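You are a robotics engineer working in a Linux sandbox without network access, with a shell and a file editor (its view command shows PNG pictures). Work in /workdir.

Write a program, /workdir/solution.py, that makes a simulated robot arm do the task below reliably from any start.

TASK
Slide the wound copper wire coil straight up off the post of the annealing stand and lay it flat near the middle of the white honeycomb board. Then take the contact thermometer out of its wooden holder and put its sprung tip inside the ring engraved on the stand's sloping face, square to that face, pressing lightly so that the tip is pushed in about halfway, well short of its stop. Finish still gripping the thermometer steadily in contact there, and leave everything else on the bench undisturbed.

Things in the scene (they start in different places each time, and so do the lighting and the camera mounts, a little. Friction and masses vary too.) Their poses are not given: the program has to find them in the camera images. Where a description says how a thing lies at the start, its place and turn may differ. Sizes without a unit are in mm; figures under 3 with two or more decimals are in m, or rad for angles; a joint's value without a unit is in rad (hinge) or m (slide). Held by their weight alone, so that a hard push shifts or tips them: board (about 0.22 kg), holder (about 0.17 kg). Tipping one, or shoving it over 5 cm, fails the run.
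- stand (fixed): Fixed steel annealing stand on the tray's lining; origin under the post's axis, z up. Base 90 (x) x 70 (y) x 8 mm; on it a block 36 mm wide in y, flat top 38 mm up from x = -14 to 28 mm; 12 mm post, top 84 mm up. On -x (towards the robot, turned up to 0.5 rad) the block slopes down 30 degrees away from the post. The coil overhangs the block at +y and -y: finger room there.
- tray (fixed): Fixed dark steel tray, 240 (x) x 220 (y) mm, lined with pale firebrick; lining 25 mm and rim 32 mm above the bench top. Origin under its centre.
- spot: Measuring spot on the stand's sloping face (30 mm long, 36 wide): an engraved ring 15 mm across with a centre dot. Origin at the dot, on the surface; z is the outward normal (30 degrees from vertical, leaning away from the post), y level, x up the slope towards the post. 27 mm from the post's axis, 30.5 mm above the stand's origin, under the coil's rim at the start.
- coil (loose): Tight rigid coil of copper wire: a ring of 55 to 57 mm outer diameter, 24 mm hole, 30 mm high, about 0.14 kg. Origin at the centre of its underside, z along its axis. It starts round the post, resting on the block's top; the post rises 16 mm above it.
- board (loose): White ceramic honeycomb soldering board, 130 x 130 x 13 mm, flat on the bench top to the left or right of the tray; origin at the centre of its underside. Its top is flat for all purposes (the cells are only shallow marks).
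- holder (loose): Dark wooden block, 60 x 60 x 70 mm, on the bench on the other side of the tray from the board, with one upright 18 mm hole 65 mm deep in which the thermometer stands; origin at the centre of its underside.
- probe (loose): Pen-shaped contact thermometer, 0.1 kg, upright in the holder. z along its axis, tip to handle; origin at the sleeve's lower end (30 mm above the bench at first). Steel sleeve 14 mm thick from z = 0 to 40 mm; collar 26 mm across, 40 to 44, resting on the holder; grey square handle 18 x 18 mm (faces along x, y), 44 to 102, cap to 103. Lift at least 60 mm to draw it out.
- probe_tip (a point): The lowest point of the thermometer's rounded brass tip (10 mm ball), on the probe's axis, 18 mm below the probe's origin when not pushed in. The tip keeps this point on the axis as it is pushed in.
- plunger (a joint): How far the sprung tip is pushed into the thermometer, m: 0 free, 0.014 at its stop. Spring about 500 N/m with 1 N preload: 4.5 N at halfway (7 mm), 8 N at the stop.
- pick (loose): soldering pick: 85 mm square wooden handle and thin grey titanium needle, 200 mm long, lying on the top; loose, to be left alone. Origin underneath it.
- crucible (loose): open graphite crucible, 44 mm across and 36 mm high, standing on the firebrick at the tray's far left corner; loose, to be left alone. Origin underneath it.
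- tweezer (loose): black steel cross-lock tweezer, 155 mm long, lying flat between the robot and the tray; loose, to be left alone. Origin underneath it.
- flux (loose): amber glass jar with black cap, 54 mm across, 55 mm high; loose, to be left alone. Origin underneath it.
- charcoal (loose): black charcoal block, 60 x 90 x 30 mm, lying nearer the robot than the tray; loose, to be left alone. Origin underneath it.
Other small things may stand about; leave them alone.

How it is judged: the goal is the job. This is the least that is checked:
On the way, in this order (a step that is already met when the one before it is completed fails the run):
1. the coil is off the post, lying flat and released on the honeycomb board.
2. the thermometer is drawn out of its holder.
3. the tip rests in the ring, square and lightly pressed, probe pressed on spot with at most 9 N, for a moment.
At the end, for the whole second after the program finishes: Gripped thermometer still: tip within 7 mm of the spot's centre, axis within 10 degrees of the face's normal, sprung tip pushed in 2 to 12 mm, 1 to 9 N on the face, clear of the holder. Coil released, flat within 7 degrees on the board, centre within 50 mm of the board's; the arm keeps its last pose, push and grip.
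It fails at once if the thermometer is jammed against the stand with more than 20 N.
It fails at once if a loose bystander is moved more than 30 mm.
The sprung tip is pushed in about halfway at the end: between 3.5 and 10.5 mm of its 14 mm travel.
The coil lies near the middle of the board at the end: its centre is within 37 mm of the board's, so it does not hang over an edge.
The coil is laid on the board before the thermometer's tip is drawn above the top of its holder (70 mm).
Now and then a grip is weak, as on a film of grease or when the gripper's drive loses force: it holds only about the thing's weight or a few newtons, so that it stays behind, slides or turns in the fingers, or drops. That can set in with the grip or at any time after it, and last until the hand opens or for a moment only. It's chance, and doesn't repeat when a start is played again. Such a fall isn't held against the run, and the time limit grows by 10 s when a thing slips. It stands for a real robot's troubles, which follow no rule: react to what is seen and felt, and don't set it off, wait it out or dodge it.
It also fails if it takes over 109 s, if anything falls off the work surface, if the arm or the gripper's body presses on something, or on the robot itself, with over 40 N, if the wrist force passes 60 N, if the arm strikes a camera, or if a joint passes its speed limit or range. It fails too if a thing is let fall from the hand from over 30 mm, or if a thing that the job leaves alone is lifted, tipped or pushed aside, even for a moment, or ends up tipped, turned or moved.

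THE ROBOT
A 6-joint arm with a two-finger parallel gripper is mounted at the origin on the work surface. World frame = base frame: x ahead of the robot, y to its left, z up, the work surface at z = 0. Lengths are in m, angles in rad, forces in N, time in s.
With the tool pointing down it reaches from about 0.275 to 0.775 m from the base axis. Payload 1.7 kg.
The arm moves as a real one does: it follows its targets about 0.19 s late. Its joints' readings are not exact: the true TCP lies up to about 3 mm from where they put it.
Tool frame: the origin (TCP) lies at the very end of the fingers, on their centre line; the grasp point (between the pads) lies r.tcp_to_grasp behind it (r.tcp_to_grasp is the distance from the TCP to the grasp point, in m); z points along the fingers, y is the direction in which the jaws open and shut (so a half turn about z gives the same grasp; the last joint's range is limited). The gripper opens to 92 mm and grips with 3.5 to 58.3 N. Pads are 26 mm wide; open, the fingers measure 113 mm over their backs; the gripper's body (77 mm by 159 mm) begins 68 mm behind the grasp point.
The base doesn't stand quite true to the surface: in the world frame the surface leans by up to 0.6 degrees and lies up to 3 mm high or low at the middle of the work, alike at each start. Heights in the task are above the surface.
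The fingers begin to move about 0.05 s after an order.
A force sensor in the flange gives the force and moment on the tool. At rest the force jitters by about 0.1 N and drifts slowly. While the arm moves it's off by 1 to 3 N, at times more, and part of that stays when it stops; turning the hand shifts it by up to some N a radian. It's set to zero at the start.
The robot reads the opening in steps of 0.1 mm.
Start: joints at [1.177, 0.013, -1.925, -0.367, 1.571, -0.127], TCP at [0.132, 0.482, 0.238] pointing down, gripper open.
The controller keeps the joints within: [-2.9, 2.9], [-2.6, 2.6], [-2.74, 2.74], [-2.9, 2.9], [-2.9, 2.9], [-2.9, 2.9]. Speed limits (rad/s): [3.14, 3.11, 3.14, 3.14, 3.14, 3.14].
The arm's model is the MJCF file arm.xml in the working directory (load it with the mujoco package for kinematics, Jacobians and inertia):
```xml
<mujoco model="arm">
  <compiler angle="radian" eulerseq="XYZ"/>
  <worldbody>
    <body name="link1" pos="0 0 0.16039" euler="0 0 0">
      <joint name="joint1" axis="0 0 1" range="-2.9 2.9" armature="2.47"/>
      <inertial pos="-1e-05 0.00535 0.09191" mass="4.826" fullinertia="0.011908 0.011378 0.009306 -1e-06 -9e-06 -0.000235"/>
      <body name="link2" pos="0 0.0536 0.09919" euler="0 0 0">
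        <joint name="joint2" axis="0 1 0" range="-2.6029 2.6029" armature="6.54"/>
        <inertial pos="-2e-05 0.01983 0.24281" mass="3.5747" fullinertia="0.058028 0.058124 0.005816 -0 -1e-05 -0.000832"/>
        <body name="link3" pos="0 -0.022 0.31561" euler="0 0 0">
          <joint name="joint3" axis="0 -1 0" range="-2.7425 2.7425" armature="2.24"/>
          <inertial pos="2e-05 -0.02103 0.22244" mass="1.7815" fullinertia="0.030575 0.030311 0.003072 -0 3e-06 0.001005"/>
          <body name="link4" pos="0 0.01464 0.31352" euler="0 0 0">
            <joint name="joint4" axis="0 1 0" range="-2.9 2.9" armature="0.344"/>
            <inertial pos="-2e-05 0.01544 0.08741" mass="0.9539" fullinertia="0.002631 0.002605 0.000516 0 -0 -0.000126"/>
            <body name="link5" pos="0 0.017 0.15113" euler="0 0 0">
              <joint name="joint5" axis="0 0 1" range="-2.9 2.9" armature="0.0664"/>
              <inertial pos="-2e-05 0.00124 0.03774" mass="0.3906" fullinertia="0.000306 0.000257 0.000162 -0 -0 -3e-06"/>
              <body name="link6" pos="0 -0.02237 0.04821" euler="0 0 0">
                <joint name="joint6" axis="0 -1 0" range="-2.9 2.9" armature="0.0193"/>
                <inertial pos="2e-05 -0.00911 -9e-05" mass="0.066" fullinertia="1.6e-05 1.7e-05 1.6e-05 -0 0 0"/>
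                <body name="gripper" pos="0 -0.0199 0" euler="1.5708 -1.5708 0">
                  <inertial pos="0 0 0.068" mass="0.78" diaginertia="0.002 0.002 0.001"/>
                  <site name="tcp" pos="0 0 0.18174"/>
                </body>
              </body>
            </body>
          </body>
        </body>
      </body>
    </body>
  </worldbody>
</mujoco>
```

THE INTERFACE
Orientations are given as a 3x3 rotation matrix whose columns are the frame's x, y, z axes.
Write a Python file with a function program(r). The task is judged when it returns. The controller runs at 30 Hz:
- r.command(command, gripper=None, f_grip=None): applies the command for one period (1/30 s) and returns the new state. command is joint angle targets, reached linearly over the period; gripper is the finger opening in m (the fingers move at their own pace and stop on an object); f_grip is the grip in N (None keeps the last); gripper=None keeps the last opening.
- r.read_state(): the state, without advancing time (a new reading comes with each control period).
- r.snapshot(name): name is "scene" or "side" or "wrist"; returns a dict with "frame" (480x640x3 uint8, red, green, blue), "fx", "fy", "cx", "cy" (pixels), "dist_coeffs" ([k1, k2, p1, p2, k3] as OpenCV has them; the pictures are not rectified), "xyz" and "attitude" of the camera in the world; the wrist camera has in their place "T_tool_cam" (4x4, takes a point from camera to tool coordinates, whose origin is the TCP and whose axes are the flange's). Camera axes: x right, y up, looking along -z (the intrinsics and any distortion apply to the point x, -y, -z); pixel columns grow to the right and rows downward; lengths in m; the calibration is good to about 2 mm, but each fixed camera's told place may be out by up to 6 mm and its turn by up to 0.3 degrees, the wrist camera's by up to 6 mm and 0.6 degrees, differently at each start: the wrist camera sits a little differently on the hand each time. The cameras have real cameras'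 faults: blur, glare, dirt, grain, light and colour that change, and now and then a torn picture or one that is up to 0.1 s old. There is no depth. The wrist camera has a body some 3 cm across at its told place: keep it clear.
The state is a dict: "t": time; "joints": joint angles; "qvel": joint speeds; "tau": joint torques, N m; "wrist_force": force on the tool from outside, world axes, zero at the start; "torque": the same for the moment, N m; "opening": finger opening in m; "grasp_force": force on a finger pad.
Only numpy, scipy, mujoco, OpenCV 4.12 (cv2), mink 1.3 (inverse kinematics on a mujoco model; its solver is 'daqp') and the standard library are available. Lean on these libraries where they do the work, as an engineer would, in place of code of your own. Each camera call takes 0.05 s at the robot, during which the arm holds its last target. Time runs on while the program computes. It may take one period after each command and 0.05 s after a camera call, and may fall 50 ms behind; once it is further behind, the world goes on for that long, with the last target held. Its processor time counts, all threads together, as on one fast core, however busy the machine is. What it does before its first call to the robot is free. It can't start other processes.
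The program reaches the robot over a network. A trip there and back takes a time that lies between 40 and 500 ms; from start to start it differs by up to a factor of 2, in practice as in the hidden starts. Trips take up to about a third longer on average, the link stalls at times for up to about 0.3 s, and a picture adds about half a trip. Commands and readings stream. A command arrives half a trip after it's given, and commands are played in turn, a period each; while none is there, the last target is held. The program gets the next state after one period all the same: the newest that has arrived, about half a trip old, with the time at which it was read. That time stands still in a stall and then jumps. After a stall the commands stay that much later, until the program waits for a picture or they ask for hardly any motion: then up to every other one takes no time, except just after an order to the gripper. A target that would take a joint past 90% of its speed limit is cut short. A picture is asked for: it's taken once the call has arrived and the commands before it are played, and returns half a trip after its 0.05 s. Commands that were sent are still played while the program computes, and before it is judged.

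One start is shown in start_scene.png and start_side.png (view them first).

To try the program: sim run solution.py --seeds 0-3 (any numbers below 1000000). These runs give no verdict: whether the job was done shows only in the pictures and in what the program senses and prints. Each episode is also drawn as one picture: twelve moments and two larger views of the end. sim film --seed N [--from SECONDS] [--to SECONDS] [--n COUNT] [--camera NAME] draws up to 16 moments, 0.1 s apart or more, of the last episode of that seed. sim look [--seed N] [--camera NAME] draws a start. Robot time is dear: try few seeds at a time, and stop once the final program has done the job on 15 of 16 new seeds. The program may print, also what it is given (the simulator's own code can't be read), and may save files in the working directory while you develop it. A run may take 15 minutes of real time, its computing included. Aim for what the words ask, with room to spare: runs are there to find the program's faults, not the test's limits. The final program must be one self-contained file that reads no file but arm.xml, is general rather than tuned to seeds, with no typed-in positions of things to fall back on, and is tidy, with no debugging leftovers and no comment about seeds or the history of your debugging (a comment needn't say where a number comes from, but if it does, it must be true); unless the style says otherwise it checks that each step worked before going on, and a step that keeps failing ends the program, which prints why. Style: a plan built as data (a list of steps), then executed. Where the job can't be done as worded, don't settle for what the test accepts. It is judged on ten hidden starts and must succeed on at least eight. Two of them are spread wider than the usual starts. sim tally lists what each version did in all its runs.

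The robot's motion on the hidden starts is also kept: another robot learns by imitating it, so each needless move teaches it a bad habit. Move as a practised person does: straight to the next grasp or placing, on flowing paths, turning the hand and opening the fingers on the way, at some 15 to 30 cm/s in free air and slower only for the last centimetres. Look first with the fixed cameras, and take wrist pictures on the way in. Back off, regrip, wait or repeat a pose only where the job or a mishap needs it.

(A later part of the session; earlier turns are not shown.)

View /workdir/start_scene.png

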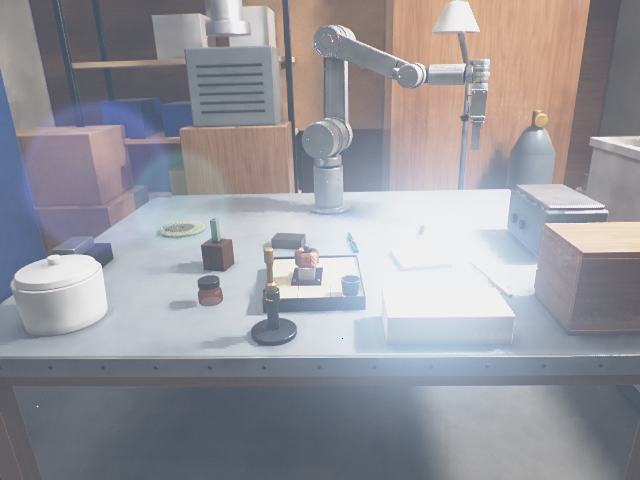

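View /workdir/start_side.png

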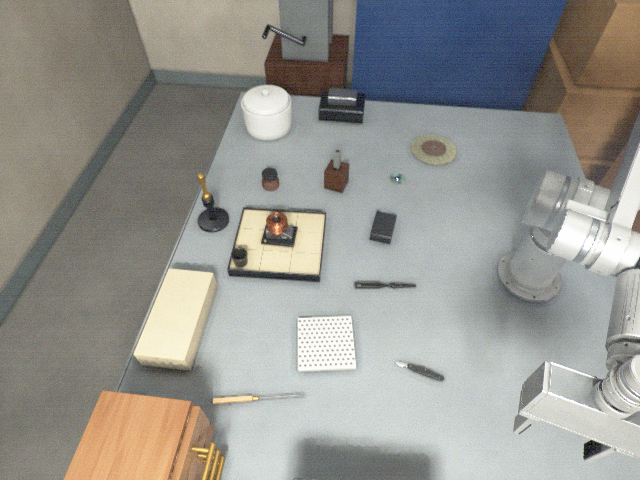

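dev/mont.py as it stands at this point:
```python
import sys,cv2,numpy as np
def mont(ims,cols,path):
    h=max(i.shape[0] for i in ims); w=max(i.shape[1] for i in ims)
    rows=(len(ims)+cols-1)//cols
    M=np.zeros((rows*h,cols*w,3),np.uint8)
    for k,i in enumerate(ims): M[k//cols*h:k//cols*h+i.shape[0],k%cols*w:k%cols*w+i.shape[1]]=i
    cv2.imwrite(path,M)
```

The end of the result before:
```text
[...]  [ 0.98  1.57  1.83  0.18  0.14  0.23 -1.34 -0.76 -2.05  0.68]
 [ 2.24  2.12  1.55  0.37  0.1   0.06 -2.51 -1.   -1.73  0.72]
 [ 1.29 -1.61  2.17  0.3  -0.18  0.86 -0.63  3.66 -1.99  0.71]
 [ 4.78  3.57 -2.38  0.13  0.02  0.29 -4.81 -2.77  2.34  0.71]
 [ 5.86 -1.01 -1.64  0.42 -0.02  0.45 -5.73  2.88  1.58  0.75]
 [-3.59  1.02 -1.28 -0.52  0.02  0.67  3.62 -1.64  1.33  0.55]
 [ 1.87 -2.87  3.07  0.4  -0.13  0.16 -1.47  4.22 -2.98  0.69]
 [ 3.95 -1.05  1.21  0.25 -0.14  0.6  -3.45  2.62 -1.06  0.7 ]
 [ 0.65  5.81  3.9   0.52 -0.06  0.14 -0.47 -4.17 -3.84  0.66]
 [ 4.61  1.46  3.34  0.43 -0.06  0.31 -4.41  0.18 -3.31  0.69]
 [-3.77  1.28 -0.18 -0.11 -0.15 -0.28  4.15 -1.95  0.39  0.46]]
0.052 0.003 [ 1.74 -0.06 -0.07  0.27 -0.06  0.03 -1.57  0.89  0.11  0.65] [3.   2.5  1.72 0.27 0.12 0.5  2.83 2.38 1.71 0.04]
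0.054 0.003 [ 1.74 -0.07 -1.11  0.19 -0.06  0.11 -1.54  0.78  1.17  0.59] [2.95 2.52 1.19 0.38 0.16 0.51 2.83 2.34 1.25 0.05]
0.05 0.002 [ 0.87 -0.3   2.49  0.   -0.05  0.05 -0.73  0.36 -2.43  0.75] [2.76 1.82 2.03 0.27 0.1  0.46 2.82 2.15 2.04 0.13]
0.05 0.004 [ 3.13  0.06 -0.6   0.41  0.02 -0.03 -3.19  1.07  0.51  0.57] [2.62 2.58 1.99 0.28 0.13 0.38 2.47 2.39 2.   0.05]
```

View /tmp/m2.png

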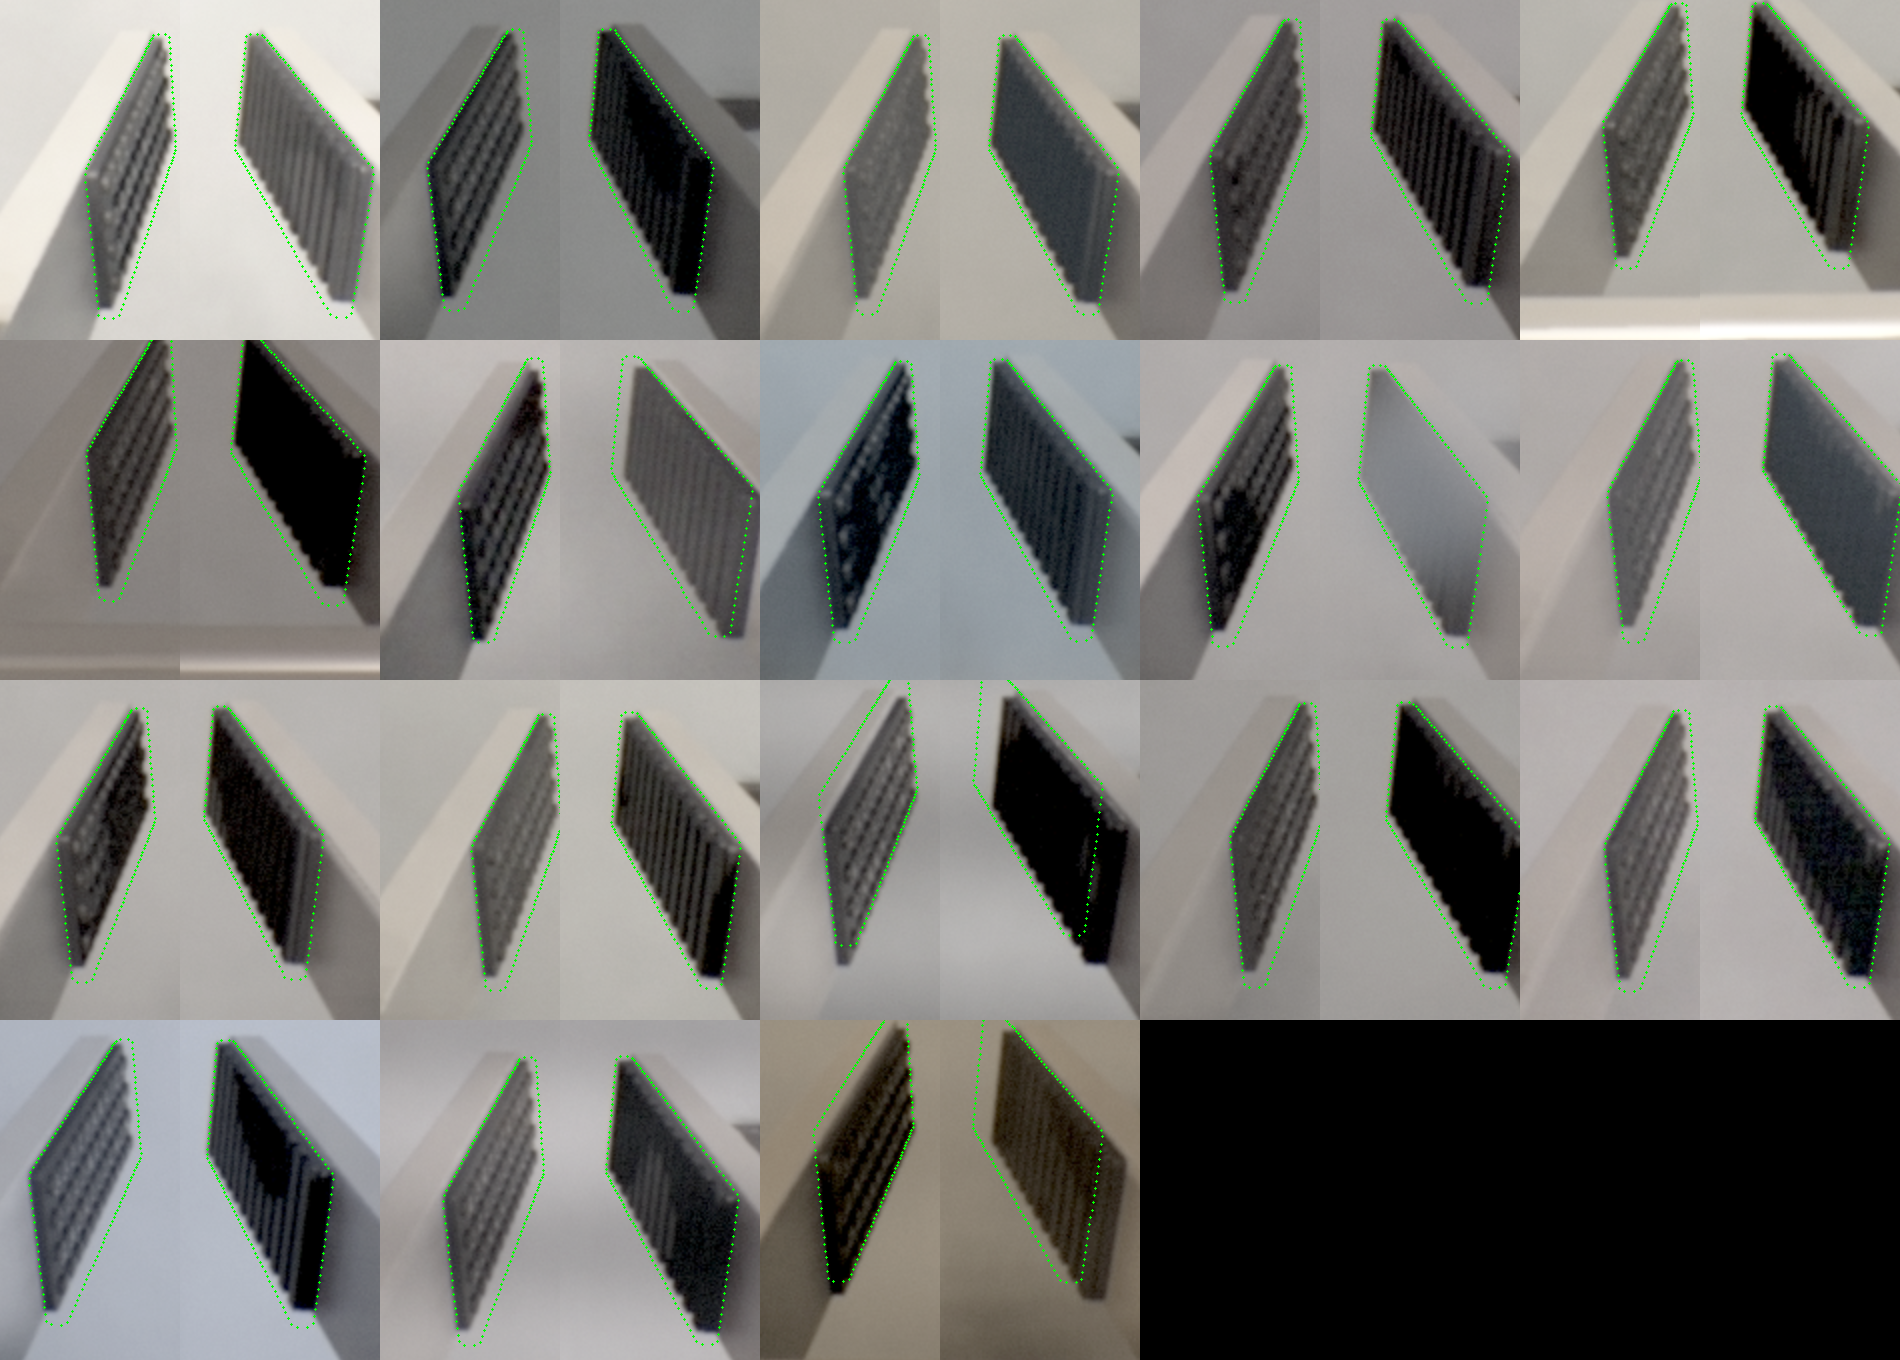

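```bash
cd /workdir; cat > dev/p3_arm.py <<'E'

# ---------------------------------------------------------------- motion

@dataclass
class Leg:
    """A straight move. It starts once the leg before has `blend` metres or less to go."""
    goal: np.ndarray
    speed: float = 0.28
    blend: float = 0.0


def ease(distance, speed, least_time=0.0):
    """The share of a move done after each period: smooth ramps round a steady speed."""
    ramp = float(np.clip(1.6 * speed, 0.2, 0.45))
    cruise = max(distance / speed, least_time)
    if cruise < ramp:
        cruise = ramp = max(np.sqrt(cruise * ramp), 0.1)
    t = (np.arange(np.ceil((cruise + ramp) / DT)) + 0.5) * DT
    rate = np.sin(np.pi / 2 * np.clip(np.minimum(t, cruise + ramp - t) / ramp, 0, 1)) ** 2
    return np.cumsum(rate) / rate.sum()


def path(start, legs, turn_speed=1.2):
    """Tool poses, one a period. Legs that overlap in time add up to a rounded corner."""
    moves, here, first, to_go = [], start, 0, np.zeros(0)
    for leg in legs:
        slide = leg.goal[:3, 3] - here[:3, 3]
        turn = Rotation.from_matrix(leg.goal[:3, :3] @ here[:3, :3].T).as_rotvec()
        share = ease(np.linalg.norm(slide), leg.speed, np.linalg.norm(turn) / turn_speed)
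        first += max(np.count_nonzero(to_go >= leg.blend), len(to_go) - len(share))
        moves.append((first, share, slide, turn))
        here, to_go = leg.goal, (1 - share) * np.linalg.norm(slide)
    for tick in range(first + len(to_go)):
        T = start.copy()
        for begin, share, slide, turn in moves:
            done = share[min(tick - begin, len(share) - 1)] if tick >= begin else 0.0
            T[:3, :3] = pose(rotvec=done * turn)[:3, :3] @ T[:3, :3]
            T[:3, 3] += done * slide
        yield T


class Arm:
    """Streams tool poses to the robot and keeps its latest readings."""

    def __init__(self, r):
        self.r = r
        model = mujoco.MjModel.from_xml_path("arm.xml")
        self.ordered, self.measured = mink.Configuration(model), mink.Configuration(model)
        self.task = mink.FrameTask("tcp", "site", position_cost=1.0, orientation_cost=0.3)
        self.limits = [mink.ConfigurationLimit(model)]
        self.state = r.read_state()
        self.ordered.update(np.array(self.state["joints"]))
        self.target = self.tcp()

    def tcp(self):
        self.measured.update(np.array(self.state["joints"]))
        return self.measured.get_transform_frame_to_world("tcp", "site").as_matrix()

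    def force(self):
        return np.array(self.state["wrist_force"])

    def step(self, T, opening=None, grip=None):
        self.task.set_target(mink.SE3.from_matrix(T))
        for _ in range(2):
            velocity = mink.solve_ik(self.ordered, [self.task], DT, "daqp", 1e-7, limits=self.limits)
            self.ordered.integrate_inplace(velocity, DT)
        self.target = T
        self.state = self.r.command(self.ordered.q, opening, grip)

    def move(self, legs, opening=None, until=None):
        for T in path(self.target, legs):
            self.step(T, opening)
            opening = None
            if until and until():
                return False
        return True

    def hold(self, seconds, opening=None, grip=None):
        for _ in range(round(seconds / DT)):
            self.step(self.target, opening, grip)
            opening = grip = None

E
cat > dev/explore.py <<'E'

def program(r):
    arm=Arm(r)
    V=[View(r.snapshot(n)) for n in('side','scene')]
    p=r.snapshot('wrist')
    (stand,_),(board,_),(holder,_)=find_layout(V)
    Tc=np.array(p['T_tool_cam'])
    sh=[Part(box(.025,.0025,-.049,-.001,pose((0,s*(.092+.0025)/2,0))),"light",-1) for s in(-1,1)]
    v=View(p,Tc); T,s=refine(v,sh,search(v,sh,np.eye(4),12*MM),(.004,.004,.004,.005,.005,.005),reaches=(8,5,3,2),prior=np.eye(4))
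    mount=np.linalg.inv(T)@Tc; print(T[:3,3],s)
    def look():
        arm.hold(.4); p=r.snapshot('wrist'); arm.state=r.read_state(); return View(p,arm.tcp()@mount)
    at=lambda T,z:(*T[:2,3],z)
    arm.move([Leg(hand_down(at(stand,.165),yaw_of(stand)))])
    v=look(); print(stand[:3,3],yaw_of(stand))
    stand,s=refine(v,LOADED_STAND,search(v,LOADED_STAND,stand,.02,(-.1,0,.1),step=2),(.01,.01,.004,0,0,.1)); print(stand[:3,3],yaw_of(stand),s)
    z=stand[2,3]; yaw=yaw_of(stand)
    arm.move([Leg(hand_down(at(stand,z+.040),yaw),.15)])
    arm.hold(.2); arm.hold(1.2,0.0,25); look()
    arm.move([Leg(hand_down(at(stand,z+.115),yaw),.12),Leg(hand_down(at(board,z+.105),yaw),blend=.02),Leg(hand_down(at(board,z-.002),yaw),.15,blend=.04)])
    arm.hold(.5); look(); f0=arm.force()
    arm.move([Leg(hand_down(at(board,z-.018),yaw),.008)],until=lambda:arm.force()[2]-f0[2]>2.5)
    arm.hold(.6); arm.hold(.8,.092); look()
    hy=yaw_of(holder)
    arm.move([Leg(hand_down(at(board,.16),yaw)),Leg(hand_down(at(holder,.185),hy),blend=.08)])
    arm.hold(.8,.05)
    v=look(); print(holder[:3,3],hy)
    holder,s=refine(v,HOLDER,search(v,HOLDER,holder,.02,(-.1,0,.1),step=2),(.01,.01,.004,0,0,.1)); print(holder[:3,3],yaw_of(holder),s)
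    hy=yaw_of(holder); hz=z-.025
    arm.move([Leg(hand_down(at(holder,hz+.082),hy),.15)])
    arm.hold(.2); look(); arm.hold(1.,0.0,25); look()
    spot=stand@SPOT_ON_STAND
    over=lambda h:spot@hand_down((0,0,h+.070),0)
    arm.move([Leg(hand_down(at(holder,hz+.19),hy),.15),Leg(over(.075),blend=.035),Leg(over(.028),.1,blend=.03)])
    look(); arm.hold(.5); f0=arm.force(); n=spot[:3,2]
    arm.move([Leg(over(.006),.05),Leg(over(-.012),.01,blend=.003)],until=lambda:(arm.force()-f0)@n>2.5)
    arm.hold(1.0); look(); r.snapshot('side')
E
cat > dev/rec.py <<'E'

_program=program
class _Rec:
    def __init__(s,r): s.r=r; s.tcp_to_grasp=r.tcp_to_grasp; s.log=[]; s.shots=[]
    def read_state(s): return s.r.read_state()
    def command(s,q,gripper=None,f_grip=None):
        st=s.r.command(q,gripper,f_grip); s.log.append((np.array(q),gripper,f_grip,st)); return st
    def snapshot(s,n):
        p=s.r.snapshot(n); s.shots.append((n,p,s.r.read_state(),len(s.log))); return p
def program(r):
    import pickle
    R=_Rec(r)
    try: _program(R)
    finally:
        k=int(abs(R.shots[0][1]['xyz'][0])*1e6)
        pickle.dump((R.log,R.shots),open('data/r_%d.pkl'%k,'wb')); print('FILE r_%d.pkl'%k)
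E
cat > dev/run.sh <<'E'
#!/bin/bash
# run.sh prog seeds tag
cd /workdir; sim run $1 --seeds $2 > /tmp/o.txt 2>&1; cat /tmp/o.txt
python - "$3" <<'P'
import re,os,sys
for blk in re.split(r'(?m)^(?=seed \d+:)',open('/tmp/o.txt').read()):
    m=re.match(r'seed (\d+):.*?FILE (\S+)',blk,re.S)
    if m: os.rename('data/'+m[2],'data/%s%s.pkl'%(sys.argv[1],m[1]))
P
E
chmod +x dev/run.sh; cat dev/p1_head.py dev/p2_vision.py dev/p3_arm.py dev/explore.py dev/rec.py > dev/x.py; time dev/run.sh dev/x.py 0-1 x
```

```text
seed 0: ran (33.57 s, 0.24 s of it while the program computed)
  peaks (forces smoothed over 0.04 s; joint_speed as a share of its limit): {'wrist_N': 20.06, 'joint_speed': 0.39}
  printed:
    [-0.00313661  0.00242454 -0.00405791] 0.9208027124404907
    [0.61513057 0.0934601  0.025     ] -0.4212999198923526
    [0.62170957 0.08783301 0.02271794] -0.4148136284434788 0.8056545257568359
    [0.48821109 0.36425023 0.        ] -0.03260056884640573
    [ 0.48858524  0.3635677  -0.00927719] -0.056725921658550595 0.9135702848434448
    FILE r_471180.pkl
seed 1: ran (33.99 s, 0.3 s of it while the program computed)
  peaks (forces smoothed over 0.04 s; joint_speed as a share of its limit): {'wrist_N': 17.27, 'joint_speed': 0.35}
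  printed:
    [-0.00263566 -0.00317872 -0.00313418] 0.7798278331756592
    [ 0.57818564 -0.02523753  0.025     ] -0.17766684643348932
    [ 0.57880917 -0.02509162  0.01977212] -0.18548012555971227 0.8730056881904602
    [ 0.47665151 -0.36107754  0.        ] -0.25867783677407175
    [ 0.47844194 -0.35791765 -0.00232718] -0.3171854345317519 0.7078066468238831
    FILE r_470470.pkl
seed 0 drawn, picture: /workdir/pics/film_20_0.png
seed 1 drawn, picture: /workdir/pics/film_20_1.png
2 run

real	0m51.110s
user	0m0.053s
sys	0m0.022s
```

View /workdir/pics/film_20_0.png

```bash
cd /workdir; python -c "import matplotlib; print(matplotlib.__version__)"; cat > dev/shots.py <<'E'
import sys,pickle; sys.path.insert(0,'dev')
from mont import *
log,shots=pickle.load(open(f'data/{sys.argv[1]}.pkl','rb'))
mont([p['frame'][:,:,::-1] for n,p,s,k in shots[3:]],3,sys.argv[2])
E
python dev/shots.py x0 /tmp/m.png; python dev/shots.py x1 /tmp/m2.png
```

View /tmp/m.png

View /tmp/m2.png

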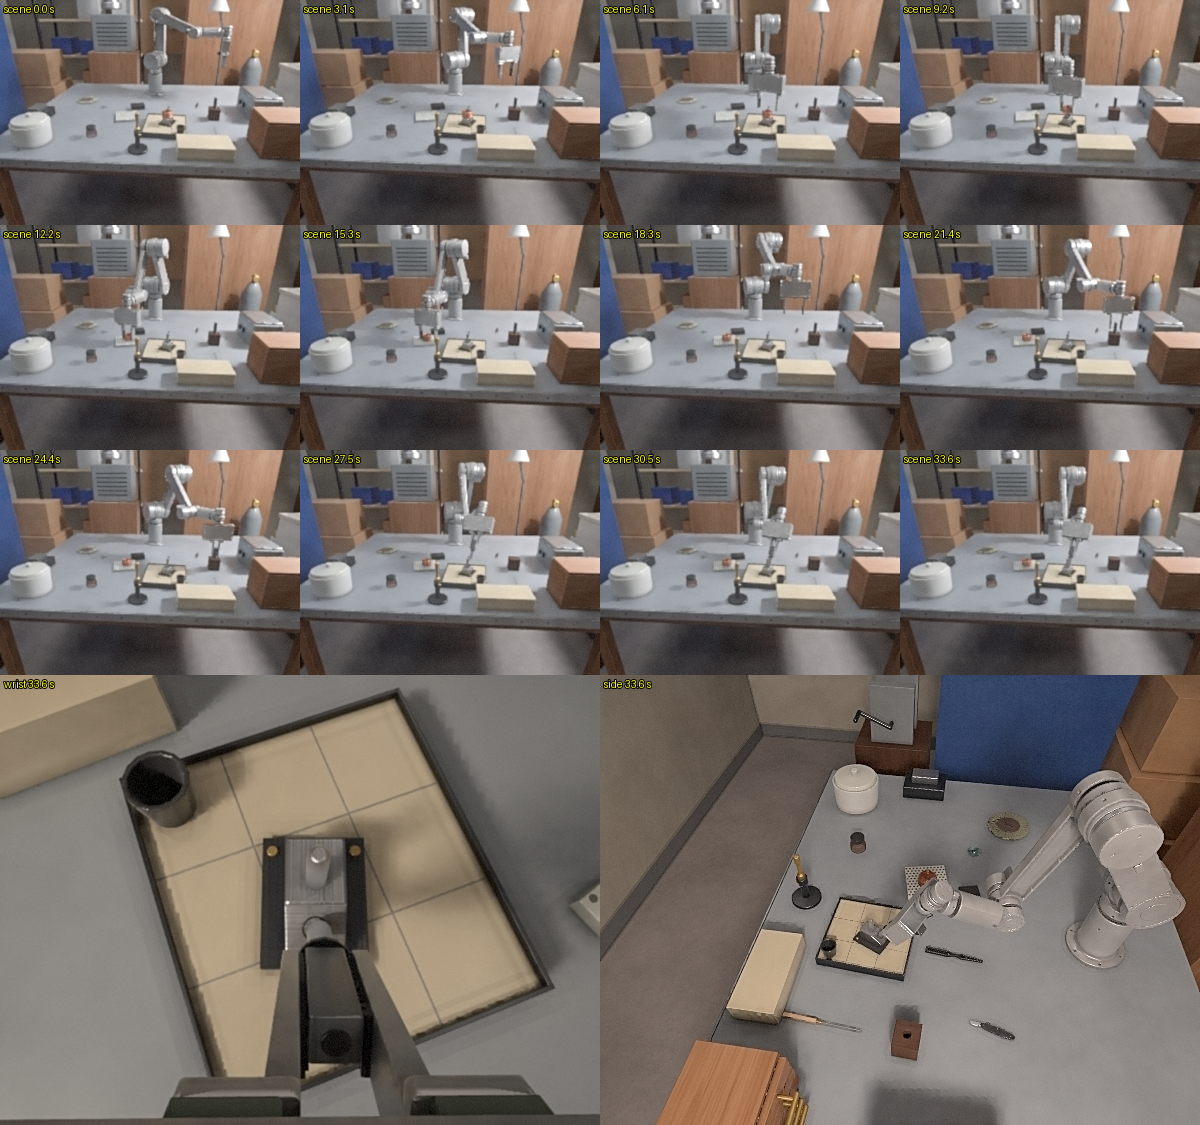

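```text
Traceback (most recent call last):
  File "<string>", line 1, in <module>
    import matplotlib; print(matplotlib.__version__)
    ^^^^^^^^^^^^^^^^^
ModuleNotFoundError: No module named 'matplotlib'
```

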